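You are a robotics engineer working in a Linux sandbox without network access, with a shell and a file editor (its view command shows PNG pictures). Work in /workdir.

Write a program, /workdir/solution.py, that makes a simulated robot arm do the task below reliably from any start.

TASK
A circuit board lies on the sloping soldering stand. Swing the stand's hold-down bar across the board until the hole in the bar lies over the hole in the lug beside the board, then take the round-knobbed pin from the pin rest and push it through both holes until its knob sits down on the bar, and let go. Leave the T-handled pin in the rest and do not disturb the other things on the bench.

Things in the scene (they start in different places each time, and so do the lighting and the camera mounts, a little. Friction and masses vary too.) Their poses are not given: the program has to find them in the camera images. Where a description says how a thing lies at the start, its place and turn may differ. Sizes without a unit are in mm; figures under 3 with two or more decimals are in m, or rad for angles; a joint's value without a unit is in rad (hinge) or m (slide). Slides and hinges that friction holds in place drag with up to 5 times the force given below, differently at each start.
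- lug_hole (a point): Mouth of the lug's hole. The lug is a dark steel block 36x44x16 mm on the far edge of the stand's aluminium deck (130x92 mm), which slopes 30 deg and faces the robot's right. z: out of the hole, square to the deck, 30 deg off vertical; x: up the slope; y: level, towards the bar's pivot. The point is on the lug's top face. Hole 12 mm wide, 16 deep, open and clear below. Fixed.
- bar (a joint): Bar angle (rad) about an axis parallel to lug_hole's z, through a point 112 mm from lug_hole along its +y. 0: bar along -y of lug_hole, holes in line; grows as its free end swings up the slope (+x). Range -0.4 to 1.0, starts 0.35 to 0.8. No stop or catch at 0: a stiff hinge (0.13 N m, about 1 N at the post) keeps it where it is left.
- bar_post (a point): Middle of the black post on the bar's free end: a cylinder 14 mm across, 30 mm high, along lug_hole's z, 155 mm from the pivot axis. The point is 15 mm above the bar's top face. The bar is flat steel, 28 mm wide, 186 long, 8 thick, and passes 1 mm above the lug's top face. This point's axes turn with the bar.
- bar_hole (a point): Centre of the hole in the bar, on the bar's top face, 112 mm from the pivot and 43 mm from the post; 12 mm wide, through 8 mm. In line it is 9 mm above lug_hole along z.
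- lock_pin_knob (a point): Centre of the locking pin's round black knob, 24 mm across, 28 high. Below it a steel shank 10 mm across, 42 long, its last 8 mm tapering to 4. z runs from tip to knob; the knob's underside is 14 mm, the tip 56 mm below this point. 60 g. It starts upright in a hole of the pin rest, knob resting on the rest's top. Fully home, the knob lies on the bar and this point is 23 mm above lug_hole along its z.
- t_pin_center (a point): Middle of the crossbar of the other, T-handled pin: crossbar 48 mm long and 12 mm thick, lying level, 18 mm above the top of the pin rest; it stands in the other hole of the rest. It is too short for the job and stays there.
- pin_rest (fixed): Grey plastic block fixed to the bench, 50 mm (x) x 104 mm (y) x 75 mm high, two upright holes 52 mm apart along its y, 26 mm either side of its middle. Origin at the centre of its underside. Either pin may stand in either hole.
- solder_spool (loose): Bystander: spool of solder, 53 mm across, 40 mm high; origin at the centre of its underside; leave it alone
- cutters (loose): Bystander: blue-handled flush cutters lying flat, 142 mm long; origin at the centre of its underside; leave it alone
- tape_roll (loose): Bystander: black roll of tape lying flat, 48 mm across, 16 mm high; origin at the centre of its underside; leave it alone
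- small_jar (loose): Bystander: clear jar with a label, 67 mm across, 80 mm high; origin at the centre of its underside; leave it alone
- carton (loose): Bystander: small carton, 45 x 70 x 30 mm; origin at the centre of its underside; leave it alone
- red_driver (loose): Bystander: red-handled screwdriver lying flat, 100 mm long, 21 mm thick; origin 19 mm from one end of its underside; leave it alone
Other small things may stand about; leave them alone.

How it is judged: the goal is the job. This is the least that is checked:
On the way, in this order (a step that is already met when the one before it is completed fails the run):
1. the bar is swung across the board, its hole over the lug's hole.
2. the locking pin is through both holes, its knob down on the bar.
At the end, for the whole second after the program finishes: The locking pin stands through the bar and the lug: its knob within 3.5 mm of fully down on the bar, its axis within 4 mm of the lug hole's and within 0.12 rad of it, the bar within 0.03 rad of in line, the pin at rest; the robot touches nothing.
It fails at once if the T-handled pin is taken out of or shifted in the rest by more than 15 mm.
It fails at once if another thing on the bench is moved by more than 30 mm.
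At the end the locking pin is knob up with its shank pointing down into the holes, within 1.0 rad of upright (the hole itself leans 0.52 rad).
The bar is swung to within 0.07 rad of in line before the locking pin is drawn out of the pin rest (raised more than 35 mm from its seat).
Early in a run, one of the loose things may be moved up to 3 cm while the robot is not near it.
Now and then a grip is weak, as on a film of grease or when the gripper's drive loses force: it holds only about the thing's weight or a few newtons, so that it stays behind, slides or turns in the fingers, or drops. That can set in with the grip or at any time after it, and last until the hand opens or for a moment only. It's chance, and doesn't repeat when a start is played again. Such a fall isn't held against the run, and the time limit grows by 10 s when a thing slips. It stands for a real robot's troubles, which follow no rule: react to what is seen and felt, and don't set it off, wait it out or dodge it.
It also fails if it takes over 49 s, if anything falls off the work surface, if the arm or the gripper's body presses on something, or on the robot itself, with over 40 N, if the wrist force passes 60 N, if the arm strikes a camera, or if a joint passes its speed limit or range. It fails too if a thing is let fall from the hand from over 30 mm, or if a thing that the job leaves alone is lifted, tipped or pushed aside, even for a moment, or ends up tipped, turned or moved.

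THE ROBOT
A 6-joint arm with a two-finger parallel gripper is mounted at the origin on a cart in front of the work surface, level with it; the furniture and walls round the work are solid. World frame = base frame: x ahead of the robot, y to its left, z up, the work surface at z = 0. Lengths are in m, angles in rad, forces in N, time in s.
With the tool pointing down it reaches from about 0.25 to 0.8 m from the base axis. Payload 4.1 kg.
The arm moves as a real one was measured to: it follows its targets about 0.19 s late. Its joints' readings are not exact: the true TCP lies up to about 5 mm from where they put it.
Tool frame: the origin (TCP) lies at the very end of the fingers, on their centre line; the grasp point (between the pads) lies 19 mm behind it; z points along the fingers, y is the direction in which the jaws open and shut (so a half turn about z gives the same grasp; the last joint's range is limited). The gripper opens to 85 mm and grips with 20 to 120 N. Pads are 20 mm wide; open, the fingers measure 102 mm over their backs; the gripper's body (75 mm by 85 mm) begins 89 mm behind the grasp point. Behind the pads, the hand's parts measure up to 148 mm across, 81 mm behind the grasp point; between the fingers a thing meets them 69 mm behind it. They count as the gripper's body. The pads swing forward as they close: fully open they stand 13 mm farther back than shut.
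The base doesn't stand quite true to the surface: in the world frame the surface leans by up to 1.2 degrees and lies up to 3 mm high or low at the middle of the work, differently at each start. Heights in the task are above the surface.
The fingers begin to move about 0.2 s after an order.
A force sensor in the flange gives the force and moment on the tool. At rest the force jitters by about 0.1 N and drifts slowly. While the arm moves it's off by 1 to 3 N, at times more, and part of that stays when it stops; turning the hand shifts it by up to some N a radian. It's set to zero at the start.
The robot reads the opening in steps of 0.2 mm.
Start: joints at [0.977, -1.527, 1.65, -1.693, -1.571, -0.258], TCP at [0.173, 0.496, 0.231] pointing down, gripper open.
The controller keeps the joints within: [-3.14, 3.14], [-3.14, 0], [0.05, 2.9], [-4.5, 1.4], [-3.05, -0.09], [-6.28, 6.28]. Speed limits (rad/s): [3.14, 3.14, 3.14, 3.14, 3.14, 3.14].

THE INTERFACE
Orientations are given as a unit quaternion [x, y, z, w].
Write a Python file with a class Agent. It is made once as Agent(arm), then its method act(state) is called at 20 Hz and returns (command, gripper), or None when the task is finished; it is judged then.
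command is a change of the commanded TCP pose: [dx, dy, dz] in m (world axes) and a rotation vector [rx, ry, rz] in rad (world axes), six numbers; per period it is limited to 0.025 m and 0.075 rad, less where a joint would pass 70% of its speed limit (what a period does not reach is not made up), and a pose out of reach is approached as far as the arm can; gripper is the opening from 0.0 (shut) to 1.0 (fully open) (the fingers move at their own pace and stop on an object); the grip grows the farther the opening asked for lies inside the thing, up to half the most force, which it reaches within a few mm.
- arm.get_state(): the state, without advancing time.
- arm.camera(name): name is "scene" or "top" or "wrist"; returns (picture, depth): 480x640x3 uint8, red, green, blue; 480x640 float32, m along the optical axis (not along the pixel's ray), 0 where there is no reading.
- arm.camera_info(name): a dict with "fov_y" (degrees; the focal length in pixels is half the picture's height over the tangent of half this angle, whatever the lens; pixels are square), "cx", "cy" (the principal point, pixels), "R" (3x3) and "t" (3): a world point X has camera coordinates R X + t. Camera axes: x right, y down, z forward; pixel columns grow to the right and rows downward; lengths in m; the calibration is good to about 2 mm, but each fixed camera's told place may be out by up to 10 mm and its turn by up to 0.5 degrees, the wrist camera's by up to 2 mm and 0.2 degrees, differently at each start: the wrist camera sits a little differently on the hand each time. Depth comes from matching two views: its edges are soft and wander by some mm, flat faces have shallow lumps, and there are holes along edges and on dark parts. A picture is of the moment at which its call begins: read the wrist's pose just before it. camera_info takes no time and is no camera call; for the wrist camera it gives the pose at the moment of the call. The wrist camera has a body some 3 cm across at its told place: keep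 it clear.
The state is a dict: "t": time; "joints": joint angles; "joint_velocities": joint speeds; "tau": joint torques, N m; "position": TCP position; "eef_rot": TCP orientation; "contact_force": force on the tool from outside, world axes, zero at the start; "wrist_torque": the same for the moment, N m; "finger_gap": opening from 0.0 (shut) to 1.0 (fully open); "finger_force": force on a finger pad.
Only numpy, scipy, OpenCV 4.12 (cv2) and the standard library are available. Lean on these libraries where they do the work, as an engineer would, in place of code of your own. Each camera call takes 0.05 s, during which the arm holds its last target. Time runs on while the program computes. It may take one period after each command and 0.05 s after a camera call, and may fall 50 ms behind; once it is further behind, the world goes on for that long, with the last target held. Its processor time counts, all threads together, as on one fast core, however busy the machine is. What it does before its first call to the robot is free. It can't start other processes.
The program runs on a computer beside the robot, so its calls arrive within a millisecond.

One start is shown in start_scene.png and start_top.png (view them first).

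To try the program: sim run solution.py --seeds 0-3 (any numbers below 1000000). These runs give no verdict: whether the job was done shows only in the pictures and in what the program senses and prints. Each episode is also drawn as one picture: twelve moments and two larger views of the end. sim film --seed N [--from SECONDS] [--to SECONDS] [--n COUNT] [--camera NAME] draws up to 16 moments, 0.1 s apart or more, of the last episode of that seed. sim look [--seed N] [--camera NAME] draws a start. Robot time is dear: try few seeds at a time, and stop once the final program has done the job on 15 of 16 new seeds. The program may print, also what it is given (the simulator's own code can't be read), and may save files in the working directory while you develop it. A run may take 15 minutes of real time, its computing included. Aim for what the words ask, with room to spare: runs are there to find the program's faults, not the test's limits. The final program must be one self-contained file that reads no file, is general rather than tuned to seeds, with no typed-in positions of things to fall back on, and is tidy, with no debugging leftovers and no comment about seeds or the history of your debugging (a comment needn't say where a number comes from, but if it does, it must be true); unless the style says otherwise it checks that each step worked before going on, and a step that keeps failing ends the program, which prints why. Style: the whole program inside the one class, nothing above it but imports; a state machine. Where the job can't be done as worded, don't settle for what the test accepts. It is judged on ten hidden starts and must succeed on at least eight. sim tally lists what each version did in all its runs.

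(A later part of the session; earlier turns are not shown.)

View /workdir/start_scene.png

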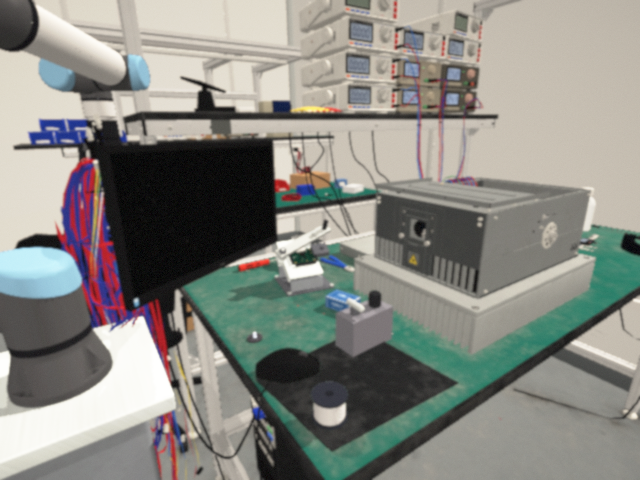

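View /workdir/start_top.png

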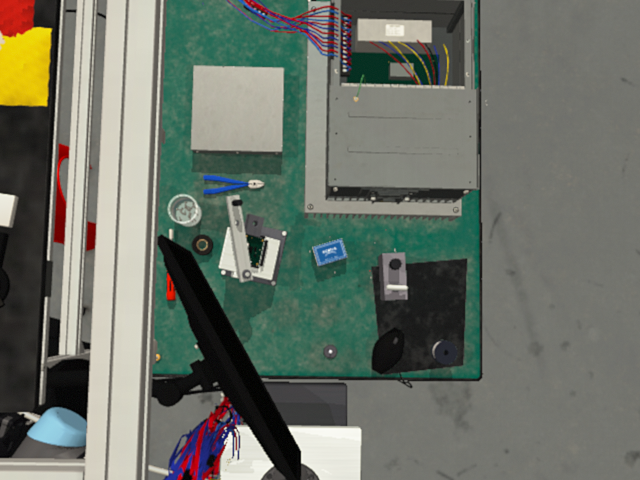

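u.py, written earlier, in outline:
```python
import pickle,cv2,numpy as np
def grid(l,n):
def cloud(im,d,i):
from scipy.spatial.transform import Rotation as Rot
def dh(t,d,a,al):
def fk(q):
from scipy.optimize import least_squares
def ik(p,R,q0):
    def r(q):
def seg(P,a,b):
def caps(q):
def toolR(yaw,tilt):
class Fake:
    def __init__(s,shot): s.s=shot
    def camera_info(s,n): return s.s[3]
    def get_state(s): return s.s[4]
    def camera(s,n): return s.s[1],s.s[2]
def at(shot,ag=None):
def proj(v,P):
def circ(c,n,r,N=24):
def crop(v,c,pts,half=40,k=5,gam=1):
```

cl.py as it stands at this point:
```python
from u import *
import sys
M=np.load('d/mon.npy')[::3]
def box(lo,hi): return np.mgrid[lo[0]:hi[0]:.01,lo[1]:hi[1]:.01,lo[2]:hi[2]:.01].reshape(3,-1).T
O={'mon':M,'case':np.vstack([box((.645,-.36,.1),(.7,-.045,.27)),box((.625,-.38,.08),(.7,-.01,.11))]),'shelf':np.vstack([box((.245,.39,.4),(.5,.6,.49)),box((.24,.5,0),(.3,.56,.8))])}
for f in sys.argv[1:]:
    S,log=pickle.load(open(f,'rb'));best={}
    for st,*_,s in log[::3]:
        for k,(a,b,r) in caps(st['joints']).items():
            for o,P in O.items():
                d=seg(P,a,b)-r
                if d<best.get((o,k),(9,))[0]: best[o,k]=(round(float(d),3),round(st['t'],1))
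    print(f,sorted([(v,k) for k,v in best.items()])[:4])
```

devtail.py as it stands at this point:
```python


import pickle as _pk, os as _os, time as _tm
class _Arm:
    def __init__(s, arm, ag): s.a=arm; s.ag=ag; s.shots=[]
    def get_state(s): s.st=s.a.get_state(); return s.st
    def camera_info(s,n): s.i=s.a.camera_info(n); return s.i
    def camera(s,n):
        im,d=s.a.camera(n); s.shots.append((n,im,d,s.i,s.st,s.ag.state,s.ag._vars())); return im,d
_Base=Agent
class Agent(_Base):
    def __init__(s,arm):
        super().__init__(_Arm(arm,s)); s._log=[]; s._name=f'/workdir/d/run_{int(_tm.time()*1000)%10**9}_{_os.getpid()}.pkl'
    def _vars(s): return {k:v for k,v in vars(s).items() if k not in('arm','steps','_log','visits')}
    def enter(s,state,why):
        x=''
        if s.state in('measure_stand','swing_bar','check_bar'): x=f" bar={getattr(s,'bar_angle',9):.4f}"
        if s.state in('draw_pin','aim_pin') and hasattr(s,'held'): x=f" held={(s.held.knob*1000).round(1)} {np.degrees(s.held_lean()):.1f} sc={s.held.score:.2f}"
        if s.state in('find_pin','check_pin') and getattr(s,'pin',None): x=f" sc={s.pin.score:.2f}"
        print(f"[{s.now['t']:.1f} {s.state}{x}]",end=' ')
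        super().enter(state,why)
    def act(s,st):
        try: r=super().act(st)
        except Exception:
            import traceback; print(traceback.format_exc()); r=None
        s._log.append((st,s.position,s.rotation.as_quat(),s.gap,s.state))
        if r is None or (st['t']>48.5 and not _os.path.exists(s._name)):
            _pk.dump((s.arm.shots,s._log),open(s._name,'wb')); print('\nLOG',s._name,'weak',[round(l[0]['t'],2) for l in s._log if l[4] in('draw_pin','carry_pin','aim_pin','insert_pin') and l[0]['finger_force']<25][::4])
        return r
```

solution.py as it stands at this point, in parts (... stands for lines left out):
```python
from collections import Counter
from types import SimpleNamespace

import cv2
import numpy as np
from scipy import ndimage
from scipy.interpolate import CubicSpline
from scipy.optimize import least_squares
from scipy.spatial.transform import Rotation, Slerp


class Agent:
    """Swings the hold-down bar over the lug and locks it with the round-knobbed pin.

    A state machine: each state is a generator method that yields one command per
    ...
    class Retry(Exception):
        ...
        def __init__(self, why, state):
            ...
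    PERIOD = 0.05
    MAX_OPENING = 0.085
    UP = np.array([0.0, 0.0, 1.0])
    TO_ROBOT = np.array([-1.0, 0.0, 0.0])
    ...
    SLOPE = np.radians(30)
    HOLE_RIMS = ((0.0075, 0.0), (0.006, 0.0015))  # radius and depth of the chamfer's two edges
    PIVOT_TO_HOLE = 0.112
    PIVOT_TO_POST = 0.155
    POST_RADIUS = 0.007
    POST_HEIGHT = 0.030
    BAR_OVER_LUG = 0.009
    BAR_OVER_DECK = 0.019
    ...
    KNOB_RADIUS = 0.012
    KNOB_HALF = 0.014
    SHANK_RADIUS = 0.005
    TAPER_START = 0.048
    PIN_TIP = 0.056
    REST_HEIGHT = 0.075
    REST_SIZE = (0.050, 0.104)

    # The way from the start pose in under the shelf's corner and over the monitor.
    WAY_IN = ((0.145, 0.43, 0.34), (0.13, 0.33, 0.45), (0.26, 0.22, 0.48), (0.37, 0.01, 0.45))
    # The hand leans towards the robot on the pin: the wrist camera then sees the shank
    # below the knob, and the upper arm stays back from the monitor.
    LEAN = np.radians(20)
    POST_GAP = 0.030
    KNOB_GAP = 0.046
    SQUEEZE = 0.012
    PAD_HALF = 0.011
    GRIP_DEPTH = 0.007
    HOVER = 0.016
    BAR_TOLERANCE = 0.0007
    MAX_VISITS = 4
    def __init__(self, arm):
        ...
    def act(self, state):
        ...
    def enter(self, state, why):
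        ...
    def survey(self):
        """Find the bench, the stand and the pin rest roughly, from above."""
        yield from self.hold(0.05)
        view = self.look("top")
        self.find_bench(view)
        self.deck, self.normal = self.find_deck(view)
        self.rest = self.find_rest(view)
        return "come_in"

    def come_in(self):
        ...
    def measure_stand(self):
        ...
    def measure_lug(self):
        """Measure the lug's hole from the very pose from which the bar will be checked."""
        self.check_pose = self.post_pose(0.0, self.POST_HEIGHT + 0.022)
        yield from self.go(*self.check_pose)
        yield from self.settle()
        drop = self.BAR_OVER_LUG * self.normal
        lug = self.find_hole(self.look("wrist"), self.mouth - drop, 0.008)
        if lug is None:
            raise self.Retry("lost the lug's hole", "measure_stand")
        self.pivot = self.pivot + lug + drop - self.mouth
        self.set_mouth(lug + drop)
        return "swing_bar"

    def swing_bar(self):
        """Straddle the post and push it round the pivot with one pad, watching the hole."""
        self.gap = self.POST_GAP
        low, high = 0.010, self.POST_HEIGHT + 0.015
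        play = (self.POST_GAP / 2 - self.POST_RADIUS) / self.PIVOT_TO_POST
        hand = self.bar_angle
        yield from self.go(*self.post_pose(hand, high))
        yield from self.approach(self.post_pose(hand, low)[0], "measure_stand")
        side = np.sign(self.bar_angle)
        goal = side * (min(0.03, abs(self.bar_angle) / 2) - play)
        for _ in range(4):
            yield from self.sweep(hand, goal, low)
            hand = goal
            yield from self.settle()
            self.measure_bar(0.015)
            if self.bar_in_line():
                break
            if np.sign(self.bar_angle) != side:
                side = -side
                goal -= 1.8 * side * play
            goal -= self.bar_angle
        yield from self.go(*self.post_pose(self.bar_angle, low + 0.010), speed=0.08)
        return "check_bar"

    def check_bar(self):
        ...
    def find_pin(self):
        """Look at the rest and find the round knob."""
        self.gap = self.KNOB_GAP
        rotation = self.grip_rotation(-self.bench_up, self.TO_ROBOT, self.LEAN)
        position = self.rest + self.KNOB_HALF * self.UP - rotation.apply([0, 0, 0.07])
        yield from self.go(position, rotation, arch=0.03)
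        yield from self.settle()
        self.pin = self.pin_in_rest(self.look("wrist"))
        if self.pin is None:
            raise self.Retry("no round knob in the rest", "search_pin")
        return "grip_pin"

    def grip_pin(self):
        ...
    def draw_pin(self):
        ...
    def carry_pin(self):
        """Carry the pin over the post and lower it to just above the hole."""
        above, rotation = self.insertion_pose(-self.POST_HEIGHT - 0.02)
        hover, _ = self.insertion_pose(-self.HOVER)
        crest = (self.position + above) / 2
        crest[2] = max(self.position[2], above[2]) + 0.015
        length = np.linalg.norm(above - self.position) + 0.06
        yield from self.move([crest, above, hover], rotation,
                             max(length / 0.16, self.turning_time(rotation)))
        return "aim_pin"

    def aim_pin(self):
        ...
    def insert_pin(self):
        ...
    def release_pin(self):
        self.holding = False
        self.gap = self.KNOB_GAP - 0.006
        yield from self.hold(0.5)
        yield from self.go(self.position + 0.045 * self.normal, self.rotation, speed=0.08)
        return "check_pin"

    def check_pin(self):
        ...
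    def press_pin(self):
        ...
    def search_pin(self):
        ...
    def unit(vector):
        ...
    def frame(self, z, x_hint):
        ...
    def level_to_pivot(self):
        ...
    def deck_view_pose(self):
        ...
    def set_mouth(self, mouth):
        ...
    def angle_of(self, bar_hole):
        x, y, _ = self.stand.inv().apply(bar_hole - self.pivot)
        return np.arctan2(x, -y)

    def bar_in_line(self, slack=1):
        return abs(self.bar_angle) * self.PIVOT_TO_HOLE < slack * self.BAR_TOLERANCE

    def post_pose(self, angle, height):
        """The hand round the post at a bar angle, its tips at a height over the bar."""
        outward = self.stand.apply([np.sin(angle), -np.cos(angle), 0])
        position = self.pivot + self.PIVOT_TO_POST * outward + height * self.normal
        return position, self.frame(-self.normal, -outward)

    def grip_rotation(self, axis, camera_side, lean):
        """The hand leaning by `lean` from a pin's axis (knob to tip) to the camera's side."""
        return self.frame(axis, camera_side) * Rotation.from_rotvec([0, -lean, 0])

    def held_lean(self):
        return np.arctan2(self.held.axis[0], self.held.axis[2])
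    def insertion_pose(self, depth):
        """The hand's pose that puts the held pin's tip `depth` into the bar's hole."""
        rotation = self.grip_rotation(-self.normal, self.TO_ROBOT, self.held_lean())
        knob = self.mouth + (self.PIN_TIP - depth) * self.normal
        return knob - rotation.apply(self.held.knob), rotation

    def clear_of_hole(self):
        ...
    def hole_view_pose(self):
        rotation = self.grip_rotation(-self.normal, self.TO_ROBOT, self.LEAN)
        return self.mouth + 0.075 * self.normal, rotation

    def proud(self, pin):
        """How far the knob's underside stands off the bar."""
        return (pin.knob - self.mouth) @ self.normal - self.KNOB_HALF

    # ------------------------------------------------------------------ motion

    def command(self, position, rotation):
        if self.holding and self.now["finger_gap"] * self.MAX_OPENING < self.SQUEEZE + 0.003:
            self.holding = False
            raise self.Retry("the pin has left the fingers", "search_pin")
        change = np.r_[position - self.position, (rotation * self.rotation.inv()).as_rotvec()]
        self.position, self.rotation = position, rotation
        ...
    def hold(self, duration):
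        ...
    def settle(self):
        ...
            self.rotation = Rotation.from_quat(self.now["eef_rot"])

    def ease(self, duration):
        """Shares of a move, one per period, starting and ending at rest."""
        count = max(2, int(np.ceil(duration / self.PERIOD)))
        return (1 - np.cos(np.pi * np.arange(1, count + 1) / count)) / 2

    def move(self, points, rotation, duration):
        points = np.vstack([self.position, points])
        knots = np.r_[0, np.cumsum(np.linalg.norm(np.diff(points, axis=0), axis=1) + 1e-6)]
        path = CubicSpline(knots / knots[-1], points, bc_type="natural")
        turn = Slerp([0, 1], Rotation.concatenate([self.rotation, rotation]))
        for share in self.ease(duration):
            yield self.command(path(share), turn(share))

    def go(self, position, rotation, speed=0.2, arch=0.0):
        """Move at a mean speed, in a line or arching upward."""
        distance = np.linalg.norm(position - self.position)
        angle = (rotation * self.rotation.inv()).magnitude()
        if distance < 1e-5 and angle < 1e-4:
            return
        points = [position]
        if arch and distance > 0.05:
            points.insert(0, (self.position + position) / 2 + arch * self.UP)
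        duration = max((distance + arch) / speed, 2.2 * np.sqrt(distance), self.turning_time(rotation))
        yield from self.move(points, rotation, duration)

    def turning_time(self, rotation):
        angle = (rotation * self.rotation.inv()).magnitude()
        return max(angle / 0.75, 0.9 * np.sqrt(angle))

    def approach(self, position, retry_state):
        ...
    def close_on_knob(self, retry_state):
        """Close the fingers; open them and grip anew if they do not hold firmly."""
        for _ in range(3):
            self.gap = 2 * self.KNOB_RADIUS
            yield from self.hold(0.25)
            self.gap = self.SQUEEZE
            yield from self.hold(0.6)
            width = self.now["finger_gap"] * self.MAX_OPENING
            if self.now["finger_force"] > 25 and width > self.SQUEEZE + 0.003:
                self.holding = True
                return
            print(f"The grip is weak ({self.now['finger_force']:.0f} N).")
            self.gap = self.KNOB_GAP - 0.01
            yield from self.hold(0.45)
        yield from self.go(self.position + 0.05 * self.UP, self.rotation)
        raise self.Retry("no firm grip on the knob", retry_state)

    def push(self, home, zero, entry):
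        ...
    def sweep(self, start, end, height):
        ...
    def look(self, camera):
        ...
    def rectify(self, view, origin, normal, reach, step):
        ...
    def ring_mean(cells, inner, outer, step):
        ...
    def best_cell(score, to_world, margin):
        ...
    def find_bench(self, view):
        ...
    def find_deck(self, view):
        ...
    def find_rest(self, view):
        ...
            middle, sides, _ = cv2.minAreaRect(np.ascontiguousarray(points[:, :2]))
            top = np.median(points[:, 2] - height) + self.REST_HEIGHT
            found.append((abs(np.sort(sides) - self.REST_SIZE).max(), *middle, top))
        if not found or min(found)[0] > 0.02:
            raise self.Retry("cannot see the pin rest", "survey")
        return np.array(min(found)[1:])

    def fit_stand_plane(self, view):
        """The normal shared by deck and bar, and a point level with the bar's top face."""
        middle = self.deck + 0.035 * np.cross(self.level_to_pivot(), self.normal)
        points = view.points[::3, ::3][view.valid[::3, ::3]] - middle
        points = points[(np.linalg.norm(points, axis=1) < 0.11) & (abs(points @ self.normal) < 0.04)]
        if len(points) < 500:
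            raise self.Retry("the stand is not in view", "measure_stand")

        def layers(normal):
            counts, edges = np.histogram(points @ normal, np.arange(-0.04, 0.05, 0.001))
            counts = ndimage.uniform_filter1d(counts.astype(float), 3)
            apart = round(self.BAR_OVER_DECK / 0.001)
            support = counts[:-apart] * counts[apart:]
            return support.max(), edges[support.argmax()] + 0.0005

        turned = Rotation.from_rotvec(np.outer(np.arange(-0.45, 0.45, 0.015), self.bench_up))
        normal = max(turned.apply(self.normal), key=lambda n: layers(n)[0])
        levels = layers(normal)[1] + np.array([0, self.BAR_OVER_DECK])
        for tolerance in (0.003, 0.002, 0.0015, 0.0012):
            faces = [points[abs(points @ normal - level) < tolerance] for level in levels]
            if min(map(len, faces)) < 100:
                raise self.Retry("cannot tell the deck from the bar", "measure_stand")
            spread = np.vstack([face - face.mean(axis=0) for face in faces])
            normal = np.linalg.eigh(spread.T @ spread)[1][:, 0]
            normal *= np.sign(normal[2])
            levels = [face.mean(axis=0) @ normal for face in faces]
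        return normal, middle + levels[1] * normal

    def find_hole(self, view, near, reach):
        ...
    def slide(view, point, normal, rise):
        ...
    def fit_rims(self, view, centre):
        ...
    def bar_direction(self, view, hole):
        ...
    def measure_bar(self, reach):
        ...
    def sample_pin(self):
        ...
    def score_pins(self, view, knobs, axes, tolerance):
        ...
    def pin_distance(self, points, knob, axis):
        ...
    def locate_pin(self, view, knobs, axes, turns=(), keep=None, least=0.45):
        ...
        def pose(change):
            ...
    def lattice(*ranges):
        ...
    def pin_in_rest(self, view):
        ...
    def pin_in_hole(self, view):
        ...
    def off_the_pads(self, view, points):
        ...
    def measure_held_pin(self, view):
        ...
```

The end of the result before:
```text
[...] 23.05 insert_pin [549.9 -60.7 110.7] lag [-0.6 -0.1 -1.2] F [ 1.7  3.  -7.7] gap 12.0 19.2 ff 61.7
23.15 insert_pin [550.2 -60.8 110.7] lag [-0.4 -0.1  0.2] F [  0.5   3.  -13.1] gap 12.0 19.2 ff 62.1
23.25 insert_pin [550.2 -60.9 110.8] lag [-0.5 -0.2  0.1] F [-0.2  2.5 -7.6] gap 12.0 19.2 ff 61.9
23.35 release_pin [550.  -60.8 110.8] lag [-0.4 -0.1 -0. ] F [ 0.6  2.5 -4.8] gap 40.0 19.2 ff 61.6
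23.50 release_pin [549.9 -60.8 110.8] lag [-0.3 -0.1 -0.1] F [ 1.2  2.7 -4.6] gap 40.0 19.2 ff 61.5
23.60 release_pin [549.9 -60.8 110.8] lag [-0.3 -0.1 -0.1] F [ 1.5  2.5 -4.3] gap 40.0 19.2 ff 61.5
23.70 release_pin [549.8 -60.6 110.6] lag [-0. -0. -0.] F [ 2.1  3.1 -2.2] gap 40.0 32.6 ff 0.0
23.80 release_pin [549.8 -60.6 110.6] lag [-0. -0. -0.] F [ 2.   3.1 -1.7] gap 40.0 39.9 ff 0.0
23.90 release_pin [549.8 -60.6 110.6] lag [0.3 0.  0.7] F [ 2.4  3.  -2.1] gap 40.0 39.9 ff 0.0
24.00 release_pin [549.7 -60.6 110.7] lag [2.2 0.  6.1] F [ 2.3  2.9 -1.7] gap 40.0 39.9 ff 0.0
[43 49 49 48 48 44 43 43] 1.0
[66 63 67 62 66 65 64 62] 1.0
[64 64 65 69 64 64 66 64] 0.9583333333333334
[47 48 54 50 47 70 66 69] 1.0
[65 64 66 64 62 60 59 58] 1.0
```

```bash
cd /workdir; cat > ob.py <<'E'
from u import *
import glob
u_=np.array([.857,.515,0]);v_=np.array([-.515,.857,0])
L=[]
for f in sorted(glob.glob('d/run_*')):
    S,log=pickle.load(open(f,'rb'));Ps=[]
    for s in S:
        if s[0]!='wrist':continue
        ag,v=at(s);g=np.hypot(*np.gradient(v.depth))<.004
        P=v.points[v.valid&g&(v.depth>.12)];T=v.tool.inv().apply(P-v.tcp);Ps.append(P[~((T[:,2]<.005)&(abs(T[:,0])<.05)&(abs(T[:,1])<.08))])
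    P=np.vstack(Ps)
    m=P[(P[:,2]>.13)&(P[:,1]>P[:,0]*.6-.14)&(P[:,0]<.6)&(P[:,1]<.3)&(P@v_>-.11)&(P@v_<-.03)]
    c=P[(P[:,2]>.16)&(P[:,0]>.62)&(P[:,1]<0)&(P[:,1]>-.4)]
    print(f,'mouth',ag.mouth,'n',ag.normal,'rest',ag.rest,ag.bench_up)
    if len(m)>50:print('  mon',len(m),np.percentile(m@v_,[5,50]),np.percentile(m@u_,[1,99]))
    if len(c)>50:print('  case',len(c),np.percentile(c,[1,99],axis=0))
for i in range(6):
    c=pickle.load(open(f'd/cap{i}.pkl','rb'));P=cloud(*c['top']).reshape(-1,3)
    q=P[(P[:,2]>.2)&(P[:,2]<.3)&(P[:,0]>.6)&(P[:,0]<.85)&(P[:,1]<.05)];print(np.percentile(q,[.5,50,99.5],axis=0).T.ravel())
E
python3 ob.py
```

```text
d/run_217578618_1530.pkl mouth [0.5481 0.0482 0.1032] n [-0.0915 -0.4906  0.8666] rest [ 0.5071 -0.1848  0.0749] [ 0.0178 -0.004   0.9998]
  mon 37921 [-0.0907 -0.0883] [0.4487 0.5777]
d/run_217794924_1675.pkl mouth [0.6533 0.0912 0.1038] n [-0.2744 -0.4347  0.8578] rest [ 0.5095 -0.2179  0.0719] [ 0.0009 -0.0153  0.9999]
  case 132 [[ 0.6547 -0.0764  0.16  ]
 [ 0.6585 -0.0692  0.1632]]
d/run_217794964_1679.pkl mouth [ 0.5502 -0.0569  0.1035] n [-0.3212 -0.4028  0.8571] rest [ 0.5387 -0.2264  0.0817] [-0.0067 -0.0151  0.9999]
  case 16081 [[ 0.6493 -0.2322  0.1603]
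 [ 0.6593 -0.0733  0.2309]]
d/run_217794974_1677.pkl mouth [ 0.5246 -0.0114  0.1014] n [-0.2192 -0.4628  0.859 ] rest [ 0.5131 -0.2247  0.0797] [-0.0167  0.0014  0.9999]
  mon 3356 [-0.0867 -0.0849] [0.498  0.5713]
  case 241 [[ 0.6483 -0.2649  0.1603]
 [ 0.6551 -0.0857  0.1696]]
d/run_217795035_1676.pkl mouth [0.5602 0.0464 0.1042] n [-0.3108 -0.3858  0.8687] rest [ 0.5052 -0.1934  0.0734] [0.0141 0.0033 0.9999]
  mon 8001 [-0.0874 -0.0851] [0.5059 0.5792]
[ 0.652   0.7448  0.8485 -0.3624 -0.2144 -0.073   0.2064  0.2773  0.2843]
[ 0.6627  0.7516  0.849  -0.3555 -0.2084 -0.065   0.2068  0.2763  0.2843]
[ 0.654   0.7469  0.8489 -0.3433 -0.1953 -0.0527  0.2063  0.2634  0.2714]
[ 0.6599  0.7493  0.8489 -0.3585 -0.2092 -0.0663  0.2054  0.2728  0.2802]
[ 0.6553  0.7465  0.8488 -0.3578 -0.2109 -0.0694  0.2063  0.2643  0.2722]
[ 0.65    0.7445  0.8486 -0.3499 -0.2034 -0.0614  0.2088  0.2625  0.2699]
```

```bash
cd /workdir; cat >> u.py <<'E'
def caps(q):
    F=fk(q);o=[f[:3,3] for f in F];n=F[1][:3,2];T=F[-1]@TOOL
    w=lambda *v:T[:3,:3]@np.array(v)+T[:3,3]
    return dict(upper=(o[1]+.138*n,o[2]+.138*n,.052),fore=(o[2]+.007*n,o[3]+.007*n,.04),w1=(o[3]-.01*n,o[4],.042),w2=(o[4]-.02*F[4][:3,2],o[5],.042),w3=(o[5],w(0,0,-.14),.042),hand=(w(0,-.045,-.1),w(0,.045,-.1),.022),fing=(w(0,0,-.03),w(0,0,-.1),.028),cam=(w(.069,-.02,-.19),w(.069,0,-.19),.022))
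_u=np.array([.857,.515,0]);_v=np.array([-.515,.857,0])
BOX={'mon':(np.array([_u,_v,[0,0,1]]),(.095,-.087,.08),(.58,-.055,.39)),'case':(np.eye(3),(.65,-.36,0),(1.05,-.06,.278)),'plinth':(np.eye(3),(.628,-.375,0),(1.1,-.015,.105)),'shelf':(np.eye(3),(.25,.395,.4),(1,.9,.48)),'upright':(np.eye(3),(.245,.51,0),(.3,.55,1)),'beam':(np.eye(3),(.28,.1,.9),(1,.25,1))}
def clear(q):
    out=[]
    for k,(a,b,r) in caps(q).items():
        P=np.linspace(a,b,40)
        for o,(R,lo,hi) in BOX.items():
            Q=P@R.T;out.append((round(float(np.linalg.norm(Q-np.clip(Q,lo,hi),axis=1).min()-r),3),o,k))
    return sorted(out)
E
cat > cl.py <<'E'
from u import *
import sys
for f in sys.argv[1:]:
    S,log=pickle.load(open(f,'rb'));best={}
    for st,*_,s in log[::3]:
        for d,o,k in clear(st['joints'])[:4]:
            if d<best.get((o,k),(9,))[0]: best[o,k]=(d,round(st['t'],1))
    print(f,sorted([(v,k) for k,v in best.items()])[:4])
E
python3 cl.py d/run_2177*
cat > op.py <<'E'
from u import *
import solution
ag=solution.Agent(None);q0=np.array([-.5,-1.5,2,-2,-1.3,-3.5])
def c(p,R): return clear(ik(p,R.as_matrix(),q0))[0]
print('pick')
for lean in(20,25,30):
  for az in(180,165,150,135):
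    R=ag.grip_rotation(-ag.UP,np.array([np.cos(np.radians(az)),np.sin(np.radians(az)),0]),np.radians(lean))
    print(lean,az,[c(np.array(k)+R.apply([0,0,.007]),R) for k in([.58,-.235,.089],[.48,-.18,.089],[.48,-.24,.089])])
ST=[((.52,-.01),25),((.55,-.057),39),((.548,.048),8),((.56,.046),39),((.653,.091),32),((.53,-.09),15),((.57,.085),35),((.67,.1),20),((.61,.04),38),((.5,.0),38)]
def st(m,y):
    y=np.radians(y);n=np.array([-.5*np.sin(y),-.5*np.cos(y),.866]);ey=np.array([-np.cos(y),np.sin(y),0]);return np.r_[m,.103],n,ey,np.cross(ey,n)
print('insert')
for lean in(20,25,30):
  for az in(180,195,210):
    o=[]
    for m,y in ST:
        m,n,ey,ex=st(m,y);R=ag.grip_rotation(-n,np.array([np.cos(np.radians(az)),np.sin(np.radians(az)),0]),np.radians(lean))
        o+=[c(m+h*n+R.apply([0,0,.007]),R) for h in(.014,.1)]
    print(lean,az,sorted(o)[:3])
print('swing')
for lp in(0,10,20):
  for up in(0,8,15):
    o=[]
    for m,y in ST:
        m,n,ey,ex=st(m,y)
        for th in(0,min(.8,np.radians(y)+.3)):
            out=np.sin(th)*ex-np.cos(th)*ey;tan=np.cos(th)*ex+np.sin(th)*ey
            R=ag.frame(-(n+np.tan(np.radians(up))*tan-np.tan(np.radians(lp))*out),-out)
            o+=[c(m+.112*ey+.155*out+h*n-.008*tan,R) for h in(.01,.052)]
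    print(lp,up,sorted(o)[:2],sorted(x for x in o if x[1]=='mon')[:2])
E
python3 op.py
```

```text
d/run_217794924_1675.pkl [((-0.005, 10.2), ('case', 'w3')), ((0.013, 12.2), ('case', 'hand')), ((0.013, 12.3), ('case', 'fing')), ((0.019, 0.0), ('upright', 'hand'))]
d/run_217794964_1679.pkl [((-0.004, 15.8), ('mon', 'upper')), ((0.019, 0.0), ('upright', 'hand')), ((0.028, 0.0), ('upright', 'cam')), ((0.029, 1.1), ('shelf', 'hand'))]
d/run_217794974_1677.pkl [((0.011, 15.2), ('mon', 'upper')), ((0.019, 0.0), ('upright', 'hand')), ((0.028, 0.0), ('upright', 'cam')), ((0.029, 1.1), ('shelf', 'hand'))]
d/run_217795035_1676.pkl [((0.011, 22.4), ('mon', 'fore')), ((0.017, 22.4), ('mon', 'w2')), ((0.019, 0.0), ('upright', 'hand')), ((0.028, 0.0), ('upright', 'cam'))]
pick
20 180 [(-0.008, 'mon', 'upper'), (0.038, 'mon', 'upper'), (0.015, 'mon', 'upper')]
20 165 [(0.0, 'mon', 'upper'), (0.046, 'mon', 'upper'), (0.024, 'mon', 'upper')]
20 150 [(0.006, 'mon', 'upper'), (0.049, 'mon', 'fore'), (0.031, 'mon', 'upper')]
20 135 [(0.01, 'mon', 'upper'), (0.048, 'mon', 'fore'), (0.036, 'mon', 'upper')]
25 180 [(-0.008, 'mon', 'upper'), (0.032, 'mon', 'upper'), (0.014, 'mon', 'upper')]
25 165 [(0.001, 'mon', 'upper'), (0.042, 'mon', 'upper'), (0.024, 'mon', 'upper')]
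25 150 [(0.009, 'mon', 'upper'), (0.035, 'mon', 'fore'), (0.033, 'mon', 'upper')]
25 135 [(0.014, 'mon', 'upper'), (0.034, 'mon', 'fore'), (0.039, 'mon', 'upper')]
30 180 [(-0.011, 'mon', 'upper'), (0.026, 'mon', 'upper'), (0.009, 'mon', 'upper')]
30 165 [(-0.0, 'mon', 'upper'), (0.036, 'mon', 'fore'), (0.021, 'mon', 'upper')]
30 150 [(0.009, 'mon', 'upper'), (0.025, 'mon', 'fore'), (0.031, 'mon', 'upper')]
30 135 [(0.015, 'mon', 'upper'), (0.021, 'mon', 'fore'), (0.039, 'mon', 'upper')]
insert
20 180 [(0.005, 'mon', 'w2'), (0.011, 'mon', 'w2'), (0.012, 'mon', 'fore')]
20 195 [(0.009, 'mon', 'upper'), (0.015, 'mon', 'upper'), (0.017, 'mon', 'upper')]
20 210 [(-0.004, 'mon', 'upper'), (0.001, 'mon', 'upper'), (0.009, 'case', 'hand')]
25 180 [(-0.006, 'mon', 'w2'), (-0.003, 'mon', 'w2'), (0.0, 'mon', 'w2')]
25 195 [(0.007, 'mon', 'upper'), (0.01, 'mon', 'upper'), (0.011, 'mon', 'upper')]
25 210 [(-0.008, 'mon', 'upper'), (-0.001, 'mon', 'upper'), (0.005, 'mon', 'upper')]
30 180 [(-0.016, 'mon', 'w2'), (-0.016, 'mon', 'w2'), (-0.011, 'mon', 'w2')]
30 195 [(0.002, 'mon', 'upper'), (0.003, 'mon', 'upper'), (0.004, 'mon', 'upper')]
30 210 [(-0.013, 'mon', 'upper'), (-0.006, 'mon', 'upper'), (-0.004, 'mon', 'upper')]
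swing
0 0 [(-0.018, 'mon', 'upper'), (-0.017, 'mon', 'upper')] [(-0.018, 'mon', 'upper'), (-0.017, 'mon', 'upper')]
0 8 [(-0.002, 'mon', 'upper'), (-0.001, 'mon', 'upper')] [(-0.002, 'mon', 'upper'), (-0.001, 'mon', 'upper')]
0 15 [(-0.01, 'mon', 'w2'), (0.006, 'plinth', 'fing')] [(-0.01, 'mon', 'w2'), (0.007, 'mon', 'w2')]
10 0 [(-0.0, 'mon', 'upper'), (0.002, 'mon', 'upper')] [(-0.0, 'mon', 'upper'), (0.002, 'mon', 'upper')]
10 8 [(-0.007, 'mon', 'w2'), (0.0, 'mon', 'w2')] [(-0.007, 'mon', 'w2'), (0.0, 'mon', 'w2')]
10 15 [(-0.033, 'mon', 'w2'), (-0.021, 'mon', 'w2')] [(-0.033, 'mon', 'w2'), (-0.021, 'mon', 'w2')]
20 0 [(0.004, 'plinth', 'fing'), (0.006, 'mon', 'w2')] [(0.006, 'mon', 'w2'), (0.01, 'mon', 'w2')]
20 8 [(-0.022, 'mon', 'w2'), (-0.018, 'mon', 'w2')] [(-0.022, 'mon', 'w2'), (-0.018, 'mon', 'w2')]
20 15 [(-0.042, 'mon', 'w2'), (-0.042, 'mon', 'w2')] [(-0.042, 'mon', 'w2'), (-0.042, 'mon', 'w2')]
```

```bash
cd /workdir; cat > op2.py <<'E'
from u import *
import solution
ag=solution.Agent(None)
def joints(p,R):
    z=R.apply([0,0,1]);w=p-.308*z;r=np.hypot(*w[:2])
    if r<.14: return None
    q1=np.arctan2(w[1],w[0])-np.arcsin(.1333/r);n=np.array([-np.sin(q1),np.cos(q1),0]);f=np.array([n[1],-n[0],0])
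    z4=np.cross(z,n);z4/=np.linalg.norm(z4);o4=w-.0997*z4;o3=o4-.1333*n;o1=np.array([0,0,.1625]);d=o3-o1;L=np.linalg.norm(d)
    if L>.81: return None
    a=np.arctan2(d[2],d@f)+np.arccos((.425**2+L*L-.3922**2)/(2*.425*L));o2=o1+.425*(np.cos(a)*f+np.array([0,0,np.sin(a)]))
    W=lambda *v:R.apply(v)+p
    return dict(upper=(o1+.138*n,o2+.138*n,.052),fore=(o2+.007*n,o3+.007*n,.04),w1=(o3-.01*n,o4,.042),w2=(o4,w,.042),w3=(w,W(0,0,-.14),.042),hand=(W(0,-.045,-.1),W(0,.045,-.1),.022),cam=(W(.069,-.02,-.19),W(.069,0,-.19),.022))
def c(p,R):
    C=joints(p,R)
    if C is None: return -99
    out=[]
    for k,(a,b,r) in C.items():
        P=np.linspace(a,b,40);out.append(P[:,2].min()-r)
        for o,(Rm,lo,hi) in BOX.items():
            Q=P@Rm.T;out.append(np.linalg.norm(Q-np.clip(Q,lo,hi),axis=1).min()-r)
    return int(min(out)*1000)
ST=[((.52,-.01),25),((.55,-.057),39),((.548,.048),8),((.56,.046),39),((.653,.091),32),((.53,-.09),15),((.57,.085),35),((.5,.0),38)]
def st(m,y):
    y=np.radians(y);n=np.array([-.5*np.sin(y),-.5*np.cos(y),.866]);ey=np.array([-np.cos(y),np.sin(y),0]);return np.r_[m,.103],n,ey,np.cross(ey,n)
AZ=np.arange(0,360,20);hz=lambda az:np.array([np.cos(np.radians(az)),np.sin(np.radians(az)),0])
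print('    ',AZ)
for lean in(20,35,50,75):
    print('insert',lean)
    for m,y in ST:
        m,n,ey,ex=st(m,y)
        print('    ',np.array([min(c(m+h*n,ag.grip_rotation(-n,hz(az),np.radians(lean))) for h in(.01,.1)) for az in AZ]))
    print('rest')
    for k in([.58,-.235,.089],[.48,-.18,.089],[.52,-.22,.089]):
        print('    ',np.array([c(np.array(k),ag.grip_rotation(-ag.UP,hz(az),np.radians(lean))) for az in AZ]))
for lean in(0,30,45):
    print('table',lean)
    for k in([.55,-.13,.01],[.45,-.13,.01],[.4,-.08,.01],[.45,-.25,.01],[.58,-.05,.01]):
        print('    ',np.array([c(np.array(k),ag.grip_rotation(-ag.UP,-hz(az),-np.radians(lean))) for az in AZ]))
E
python3 op2.py
```

```text
     [  0  20  40  60  80 100 120 140 160 180 200 220 240 260 280 300 320 340]
insert 20
     [15 23 50 67 72 53 34 25 26 28 22 20 12 -1 -7 -8 -3  4]
     [  7  19  43  58  65  53  38  32  30  21  15   8  -5 -14 -19 -18 -13  -4]
     [  0  14  34  39  52  66  55  53  47  49  50  35  18   1  -9 -15 -22 -22]
     [ 9 53 63 53 24  7  1  3  4 10 22 40 31 23 19 19  8 -2]
     [  6  13  29  50  59  41  35  39  50  46  32  19   9   1 -22 -31 -26  -6]
     [-34 -17   3  25  42  51  42  33  24  18   5 -13 -32 -48 -52 -52 -52 -48]
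     [ 39  54  69  42  11  -5 -11  -8   1  10  20  37  37  30  25  15  -4   5]
     [44 59 72 56 25  7  0  0 10 20 13 11 15 22 17 18 23 32]
rest
     [-52 -45 -27 -16  -2   9  14  12   5  -4 -17 -31 -45 -52 -52 -52 -52 -52]
     [ -1  12  28  43  55  63  53  47  48  37  31  18   3  -8 -17 -21 -20 -13]
     [-31 -16   0  16  28  36  38  36  28  17   4 -10 -24 -36 -45 -51 -49 -43]
insert 35
     [-22   3  43  66  27  -4 -16 -11   3  14   4   2 -23 -45 -52 -52 -48 -33]
     [-22 -19  26  45  44  16   3   1  18  -2 -17 -23 -43 -52 -52 -52 -52 -42]
     [-34  -7  22  37  44   2 -11  -6   0  12  30  16  -8 -36 -52 -52 -52 -49]
     [  0  34  60  28 -23 -42 -42 -42 -32  -2  -4  -3  -3 -16 -24 -25 -22 -22]
     [-31  -5  26  56   9 -19 -28 -20   0  26  -5 -24 -23 -32 -45 -50 -49 -44]
     [-52 -36 -15  35  58  66  38  31  16   4  -7 -34 -52 -52 -52 -52 -52 -52]
     [ 12  34  61  19 -36 -42 -42 -42 -42 -16   5  -1   3  -8 -17 -19 -22 -18]
     [  9  36  71  30 -21 -42 -42 -42 -37 -13  -8  -6  -8 -25 -29 -27 -18  -3]
rest
     [-52 -52 -42 -38  -6  13  23  16   3 -13 -30 -50 -52 -52 -52 -52 -52 -52]
     [-37 -11  17  43  61  36  16   9  26  17   7  -4 -26 -46 -52 -52 -52 -52]
     [-52 -40 -18  17  36  45  45  37  23   7 -10 -30 -51 -52 -52 -52 -52 -52]
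insert 50
     [-46 -23  33  56 -17 -42 -42 -42 -36 -52 -52 -31 -52 -52 -52 -52 -52 -52]
     [-52 -31   7  33   1 -33 -42 -29 -35 -52 -52 -52 -52 -52 -52 -52 -52 -52]
     [-52 -37   9  47  -3 -42 -42 -42 -36   0 -28 -21 -42 -52 -52 -52 -52 -52]
     [-26   9  49   3 -42 -42 -42 -42 -42 -52 -52 -52 -43 -52 -52 -52 -52 -49]
     [-52 -49   4  40 -36 -42 -42 -42 -42 -13 -52 -52 -51 -52 -52 -52 -52 -52]
     [-52 -52 -24  23  53  20   2   6  10 -31 -40 -52 -52 -52 -52 -52 -52 -52]
     [-26   8  48  -3 -42 -42 -42 -42 -42 -40 -52 -52 -31 -52 -52 -52 -52 -48]
     [-17  19  60   5 -42 -42 -42 -42 -42 -52 -52 -28 -52 -52 -52 -52 -52 -43]
rest
     [-52 -52 -52 -42  -9  16  10  -7 -30 -48 -52 -52 -52 -52 -52 -52 -52 -99]
     [-52 -42 -24  36  30  -8 -19  -7   2  -8 -15 -36 -52 -52 -52 -52 -52 -52]
     [-52 -52 -42  -9  34  37  27   6 -19 -33 -41 -52 -52 -52 -52 -52 -52 -52]
insert 75
     [-52 -52   5  13 -42 -42 -42 -42 -52 -52 -52 -52 -52 -52 -52 -52 -52 -52]
     [-52 -52  -6  31 -42 -42 -42 -42 -52 -52 -67 -52 -52 -52 -52 -52 -52 -52]
     [-99 -52 -26  40 -42 -42 -42 -42 -42 -52 -52 -52 -52 -52 -52 -52 -52 -99]
     [-52 -52  17 -19 -42 -42 -42 -42 -42 -52 -78 -52 -52 -52 -52 -52 -52 -52]
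     [-99 -99 -99  13 -15 -42 -42 -42 -42 -52 -69 -83 -52 -52 -52 -52 -99 -99]
     [-99 -52 -34  15   0 -42 -42 -42 -52 -52 -52 -52 -52 -52 -52 -52 -99 -99]
     [-52 -52  12   6 -42 -42 -42 -42 -42 -52 -74 -68 -52 -52 -52 -52 -52 -52]
     [-52 -25  34 -28 -42 -42 -42 -42 -52 -52 -60 -52 -52 -52 -52 -52 -52 -52]
rest
     [-99 -99 -52 -52 -13 -41 -52 -52 -52 -52 -52 -52 -52 -52 -52 -99 -99 -99]
     [-52 -52 -51   5   0 -42 -42 -52 -52 -52 -52 -52 -52 -52 -52 -52 -52 -52]
     [-99 -52 -52 -21  14 -24 -52 -52 -52 -52 -52 -52 -52 -52 -52 -52 -99 -99]
table 0
     [4 4 4 4 4 4 4 4 4 4 4 4 4 4 4 4 4 4]
     [34 34 34 34 34 34 34 34 34 34 34 34 34 34 34 34 34 34]
     [29 29 29 29 29 29 29 29 29 29 29 29 29 29 29 29 29 29]
     [-16 -16 -16 -16 -16 -16 -16 -16 -16 -16 -16 -16 -16 -16 -16 -16 -16 -16]
     [ 21  10  -2 -11 -15 -15 -11 -17 -21 -11  10  -2 -11 -15 -15 -11  -2  11]
table 30
     [-51 -42 -31  -7   3  20  35  26  12  -1 -12 -25 -38 -51 -52 -52 -52 -52]
     [-15   4  26  45  27   0 -10  -6  12  19   9  -3 -17 -31 -39 -44 -40 -31]
     [ 17  36  56   7 -33 -42 -42 -42 -42 -25  12  10  15   2  -7 -10  -6   2]
     [-52 -38 -16   1  11  12   3  -9 -22 -33 -44 -52 -52 -52 -52 -52 -52 -52]
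     [-41 -22 -22 -22 -15   3   2   7  28  21   8  -3 -16 -30 -43 -52 -52 -52]
table 45
     [-52 -52 -37 -18   0   5  -6   0 -33 -51 -52 -52 -52 -52 -52 -52 -52 -52]
     [-52 -39  10  39  -9 -42 -42 -42 -52 -52 -37 -41 -52 -52 -52 -52 -52 -52]
     [-18   9  40 -10 -42 -42 -42 -42 -52 -50 -24 -18 -29 -44 -52 -52 -51 -40]
     [-52 -52 -29  -3   6  -4 -32 -52 -52 -52 -52 -52 -52 -52 -52 -52 -52 -52]
     [-52 -52 -27 -18   2 -36 -42 -39  -9 -25 -37 -39 -48 -52 -52 -52 -52 -52]
```

```bash
cd /workdir; python3 - <<'E'
s=open('solution.py').read()
def rep(a,b,n=1):
    global s
    assert a in s,a
    s=s.replace(a,b,n)
def between(a,b,new):
    global s
    i=s.index(a);j=s.index(b,i);s=s[:i]+new+s[j:]
rep("from scipy.spatial.transform import Rotation, Slerp","from scipy.spatial import cKDTree\nfrom scipy.spatial.transform import Rotation")
rep('''    # The way from the start''','''    # The arm (a UR5e): shoulder height, the two long links, and the wrist's offsets.
    SHOULDER = np.array([0.0, 0.0, 0.1625])
    UPPER_ARM, FOREARM = 0.425, 0.3922
    UPPER_ARM_OFFSET, WRIST_OFFSET, WRIST_LINK, WRIST_TO_TCP = 0.138, 0.1333, 0.0997, 0.308
    AMPLE_ROOM = 0.025

    # The way from the start''')
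rep('''    # The hand leans towards the robot on the pin: the wrist camera then sees the shank
    # below the knob, and the upper arm stays back from the monitor.
''','''    # Leaning on the pin, the wrist camera sees the shank below the knob.
''')
rep("KNOB_GAP = 0.046","KNOB_GAP = 0.040")
rep("self.KNOB_GAP - 0.006","self.KNOB_GAP")
rep("self.KNOB_GAP - 0.01","self.KNOB_GAP - 0.006")
rep('''        self.rest = self.find_rest(view)
''','''        self.rest = self.find_rest(view)
        self.furniture = self.map_furniture(view, self.look("scene"))
''')
rep('''        self.check_pose = self.post_pose(0.0, self.POST_HEIGHT + 0.022)
''','''        self.post_tilt = self.roomiest(
            self.lattice(np.radians([0, 7, 14, 20]), np.radians([0, 6, 12])),
            lambda tilt: [self.post_pose(angle, height, tilt)
                          for angle in (0.0, self.bar_angle) for height in (0.01, 0.05)],
            lambda tilt: 0.015 * tilt[0] + 0.03 * tilt[1])
        self.check_pose = self.post_pose(0.0, self.POST_HEIGHT + 0.022)
''')
rep("low, high = 0.010, self.POST_HEIGHT + 0.015","low = 0.009 + np.sin(self.post_tilt) @ [self.PAD_HALF, self.POST_GAP / 2]\n        high = self.POST_HEIGHT + 0.018")
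between("    def post_pose","    def grip_rotation",'''    def post_pose(self, angle, height, tilt=None):
        """The hand round the post at a bar angle, its tips at a height over the bar.

        The hand is tilted from the post's axis towards the pivot and up the slope.
        """
        to_pivot, up_slope = np.tan(self.post_tilt if tilt is None else tilt)
        outward = self.stand.apply([np.sin(angle), -np.cos(angle), 0])
        position = self.pivot + self.PIVOT_TO_POST * outward + height * self.normal
        back = self.normal - to_pivot * outward + up_slope * np.cross(self.normal, outward)
        return position, self.frame(-back, -outward)

''')
rep('''        rotation = self.grip_rotation(-self.bench_up, self.TO_ROBOT, self.LEAN)
        position = self.rest + self.KNOB_HALF * self.UP - rotation.apply([0, 0, 0.07])
        yield from self.go(position, rotation, arch=0.03)
''','''        rotation = self.grip_rotation(-self.bench_up, self.roomiest(
            self.bearings(120, 180),
            lambda side: [(self.rest - 0.026 * self.TO_ROBOT * far + 0.007 * self.UP,
                           self.grip_rotation(-self.bench_up, side, self.LEAN)) for far in (-1, 1)],
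            self.facing_cost), self.LEAN)
        position = self.rest + self.KNOB_HALF * self.UP - rotation.apply([0, 0, 0.07])
        yield from self.go(position, rotation, arch=0.03)
''')
rep('''        above, rotation = self.insertion_pose(-self.POST_HEIGHT - 0.02)
''','''        self.camera_side = self.side_for_insertion(self.held_lean())
        above, rotation = self.insertion_pose(-self.POST_HEIGHT - 0.02)
''')
rep("self.grip_rotation(-self.normal, self.TO_ROBOT, self.held_lean())","self.grip_rotation(-self.normal, self.camera_side, self.held_lean())")
rep('''        rotation = self.grip_rotation(-self.normal, self.TO_ROBOT, self.LEAN)
        return self.mouth''','''        rotation = self.grip_rotation(-self.normal, self.side_for_insertion(self.LEAN), self.LEAN)
        return self.mouth''')
rep('''    # ------------------------------------------------------------------ motion
''','''    # --------------------------------------------------------------- clearance

    def arm_spheres(self, position, rotation):
        """Centres and radii of spheres that fill the arm and the hand's body; None if out of reach."""
        tool = rotation.as_matrix()
        wrist = position - self.WRIST_TO_TCP * tool[:, 2]
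        radius = np.hypot(*wrist[:2])
        if radius < 0.22:
            return None
        pan = np.arctan2(wrist[1], wrist[0]) - np.arcsin(self.WRIST_OFFSET / radius)
        ahead, left = np.array([[np.cos(pan), np.sin(pan), 0], [-np.sin(pan), np.cos(pan), 0]])
        knuckle = wrist - self.WRIST_LINK * self.unit(np.cross(tool[:, 2], left))
        end = knuckle - self.WRIST_OFFSET * left
        span = end - self.SHOULDER
        length = np.linalg.norm(span)
        if length > 0.78 or abs(tool[:, 2] @ left) > 0.93:
            return None
        lift = np.arctan2(span[2], span @ ahead) + np.arccos(
            (self.UPPER_ARM ** 2 + length ** 2 - self.FOREARM ** 2) / (2 * self.UPPER_ARM * length))
        elbow = self.SHOULDER + self.UPPER_ARM * (np.cos(lift) * ahead + np.sin(lift) * self.UP)
        palm, knuckle_a, knuckle_b, camera = position + np.array(
            [[0, 0, -0.14], [0, -0.045, -0.1], [0, 0.045, -0.1], [0.069, -0.013, -0.19]]) @ tool.T
        offset = self.UPPER_ARM_OFFSET * left
        links = ((self.SHOULDER + offset, elbow + offset, 0.052, 14), (elbow, end, 0.04, 12),
                 (end, knuckle, 0.042, 4), (knuckle, wrist, 0.042, 4), (wrist, palm, 0.042, 6),
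                 (knuckle_a, knuckle_b, 0.024, 4), (camera, camera, 0.025, 1))
        return (np.vstack([np.linspace(a, b, count) for a, b, _, count in links]),
                np.concatenate([np.full(count, size) for _, _, size, count in links]))

    def room(self, poses):
        """The least distance of the arm from the furniture in any of the poses."""
        arms = [self.arm_spheres(*pose) for pose in poses]
        if any(arm is None for arm in arms):
            return -1.0
        centres, radii = map(np.concatenate, zip(*arms))
        distances = self.furniture.query(centres, distance_upper_bound=0.08)[0]
        return min(self.AMPLE_ROOM, (distances - radii).min())

    def roomiest(self, options, poses_of, cost_of):
        """The option whose poses leave the most room, less its cost."""
        return max(options, key=lambda option: self.room(poses_of(option)) - cost_of(option))

    @staticmethod
    def bearings(first, last):
        """Level directions 10 degrees apart."""
        angles = np.radians(np.arange(first, last + 1, 10))
        return np.column_stack([np.cos(angles), np.sin(angles), 0 * angles])

    def facing_cost(self, camera_side):
        """Other things equal, the camera goes on the robot's side, away from the post."""
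        return 0.005 * np.arccos(np.clip(camera_side @ self.TO_ROBOT, -1, 1))

    def hole_poses(self, camera_side, lean):
        rotation = self.grip_rotation(-self.normal, camera_side, lean)
        return [(self.mouth + height * self.normal, rotation) for height in (0.007, 0.09)]

    def side_for_insertion(self, lean):
        return self.roomiest(self.bearings(40, 220), lambda side: self.hole_poses(side, lean),
                             self.facing_cost)

    # ------------------------------------------------------------------ motion
''')
rep('''        turn = Slerp([0, 1], Rotation.concatenate([self.rotation, rotation]))
        for share in self.ease(duration):
            yield self.command(path(share), turn(share))
''','''        first, last = self.attitude(self.rotation), self.attitude(rotation)
        for share in self.ease(duration):
            *tilt, heading = first + share * (last - first)
            turned = Rotation.from_rotvec([*tilt, 0]) * Rotation.from_euler("xz", [np.pi, heading])
            yield self.command(path(share), turned)
''')
rep('''    def move(self, points''','''    def attitude(self, rotation):
        """The hand's tilt from straight down and its heading, within the last joint's range."""
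        tilt = Rotation.align_vectors(rotation.apply([0, 0, 1]), -self.UP)[0]
        x, y, _ = (tilt.inv() * rotation).apply([1, 0, 0])
        return np.r_[tilt.as_rotvec()[:2], (np.arctan2(y, x) + 1.75) % (2 * np.pi) - 1.75]

    def move(self, points''')
rep('''        angle = (rotation * self.rotation.inv()).magnitude()
        return max(angle / 0.75''','''        angle = np.linalg.norm(self.attitude(rotation) - self.attitude(self.rotation))
        return max(angle / 0.75''')
rep('''    def fit_stand_plane''','''    def map_furniture(self, top, scene):
        """A search tree of the tall things ahead of the robot, taken as solid below their tops."""
        cell = 0.008
        clouds = []
        for view in (top, scene):
            smooth = cv2.morphologyEx(view.depth, cv2.MORPH_GRADIENT, np.ones((3, 3))) < 0.025
            points = view.points[view.valid & smooth]
            x, y, z = points.T
            points = points[(z > 0.21) & (z < 0.45) & (x > 0.1) & (x < 0.85) & (abs(y) < 0.57 * x)]
            cells, counts = np.unique(np.rint(points / cell).astype(int), axis=0, return_counts=True)
            clouds.append(cells[counts > 1] * cell)
        below = np.vstack([clouds[0] - depth * self.UP for depth in np.arange(0.02, 0.25, 0.02)])
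        return cKDTree(np.vstack([*clouds, below[below[:, 2] > 0.12]]))

    def fit_stand_plane''')
open('solution.py','w').write(s)
d=open('devtail.py').read()
d=d.replace("'visits')","'visits')").replace('''        print(f"[{s.now''','''        if s.state=='measure_lug': x=f" tilt={np.degrees(s.post_tilt).round()}"
        if s.state in('grip_pin','carry_pin','grip_fallen_pin'): x=f" att={np.degrees(s.attitude(s.rotation)).round()} room={s.room([(s.position,s.rotation)])*1000:.0f}"
        print(f"[{s.now''')
open('devtail.py','w').write(d)
E
cat > t5.py <<'E'
from u import *
import time
exec(open('op2.py').read().split('AZ=')[0])
ST+= [((.67,.1),20),((.61,.04),38)]
for i in range(0,6):
    cp=pickle.load(open(f'd/cap{i}.pkl','rb'))
    ag,v=at(('top',*cp['top'],cp['st']));_,v2=at(('scene',*cp['scene'],cp['st']),ag);ag.find_bench(v);t=time.time();ag.furniture=ag.map_furniture(v,v2);print(ag.furniture.n,time.time()-t)
    o=[];t=time.time()
    for m,y in ST:
        m,n,ey,ex=st(m,y);ag.normal=n;ag.pivot=m+.112*ey;ag.set_mouth(m);ag.bar_angle=min(.8,np.radians(y)+.3)
        po=lambda tilt:[ag.post_pose(a,h,tilt) for a in(0,ag.bar_angle) for h in(.01,.05)]
        tl=ag.roomiest(ag.lattice(np.radians([0,7,14,20]),np.radians([0,6,12])),po,lambda t:.015*t[0]+.03*t[1])
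        sd=ag.side_for_insertion(ag.LEAN);hp=ag.hole_poses(sd,ag.LEAN)
        o.append(f"{np.degrees(tl).round()} {min(c(*p) for p in po(tl))}/{ag.room(po(tl))*1000:.0f} az{np.degrees(np.arctan2(sd[1],sd[0]))%360:.0f} {min(c(*p) for p in hp)}/{ag.room(hp)*1000:.0f} v{c(m+.135*n+.0*ey,ag.frame(-n,ey))}")
    print(' | '.join(o),(time.time()-t)/10)
E
python3 t5.py
```

```text
22309 0.03799867630004883
[0. 0.] 28/25 az180 30/25 v42 | [0. 0.] 14/25 az180 23/25 v34 | [0. 0.] 25/25 az180 49/25 v41 | [0. 0.] 47/25 az180 10/24 v60 | [7. 0.] 17/25 az180 45/25 v57 | [14.  0.] 8/24 az180 19/25 v-1 | [0. 0.] 50/25 az190 15/25 v71 | [0. 0.] 51/25 az180 19/25 v36 | [7. 0.] 8/25 az180 36/25 v14 | [7. 0.] 28/25 az180 41/25 v66 0.03388686180114746
21730 0.03364443778991699
[0. 0.] 28/25 az180 30/25 v42 | [0. 0.] 14/25 az180 23/25 v34 | [0. 0.] 25/25 az180 49/25 v41 | [0. 0.] 47/25 az190 15/25 v60 | [7. 0.] 17/25 az180 45/25 v57 | [14.  0.] 8/25 az180 19/25 v-1 | [0. 0.] 50/25 az200 20/25 v71 | [0. 0.] 51/25 az180 19/25 v36 | [0. 6.] 12/25 az180 36/25 v14 | [7. 0.] 28/25 az180 41/25 v66 0.033089613914489745
21089 0.035649776458740234
[0. 0.] 28/25 az180 30/25 v42 | [7. 0.] 27/25 az180 23/25 v34 | [0. 0.] 25/25 az180 49/25 v41 | [0. 0.] 47/25 az190 15/25 v60 | [14.  0.] 35/25 az180 45/25 v57 | [14.  6.] 20/25 az180 19/25 v-1 | [0. 0.] 50/25 az200 20/25 v71 | [0. 0.] 51/25 az180 19/24 v36 | [20.  0.] 31/25 az180 36/25 v14 | [7. 0.] 28/25 az180 41/25 v66 0.03224301338195801
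21275 0.036618947982788086
[0. 0.] 28/25 az180 30/25 v42 | [0. 0.] 14/25 az180 23/25 v34 | [0. 0.] 25/25 az180 49/25 v41 | [0. 0.] 47/25 az210 31/25 v60 | [7. 0.] 17/25 az180 45/25 v57 | [14.  0.] 8/23 az180 19/25 v-1 | [0. 0.] 50/25 az220 37/25 v71 | [0. 0.] 51/25 az190 18/25 v36 | [0. 6.] 12/25 az180 36/25 v14 | [0. 0.] 12/25 az180 41/25 v66 0.034157419204711915
20991 0.03420424461364746
[0. 0.] 28/25 az180 30/25 v42 | [0. 0.] 14/25 az180 23/25 v34 | [0. 0.] 25/25 az180 49/25 v41 | [0. 0.] 47/25 az190 15/25 v60 | [7. 0.] 17/25 az180 45/25 v57 | [14.  0.] 8/25 az180 19/25 v-1 | [0. 0.] 50/25 az200 20/25 v71 | [0. 0.] 51/25 az180 19/25 v36 | [0. 6.] 12/25 az180 36/25 v14 | [0. 0.] 12/25 az180 41/25 v66 0.03160738945007324
21098 0.035480499267578125
[0. 0.] 28/25 az180 30/25 v42 | [7. 0.] 27/25 az180 23/25 v34 | [0. 0.] 25/25 az180 49/25 v41 | [0. 0.] 47/25 az190 15/25 v60 | [7. 0.] 17/25 az180 45/25 v57 | [14.  6.] 20/25 az180 19/25 v-1 | [0. 0.] 50/25 az200 20/25 v71 | [0. 0.] 51/25 az180 19/25 v36 | [14.  0.] 18/25 az180 36/25 v14 | [7. 0.] 28/25 az180 41/25 v66 0.03189823627471924
```

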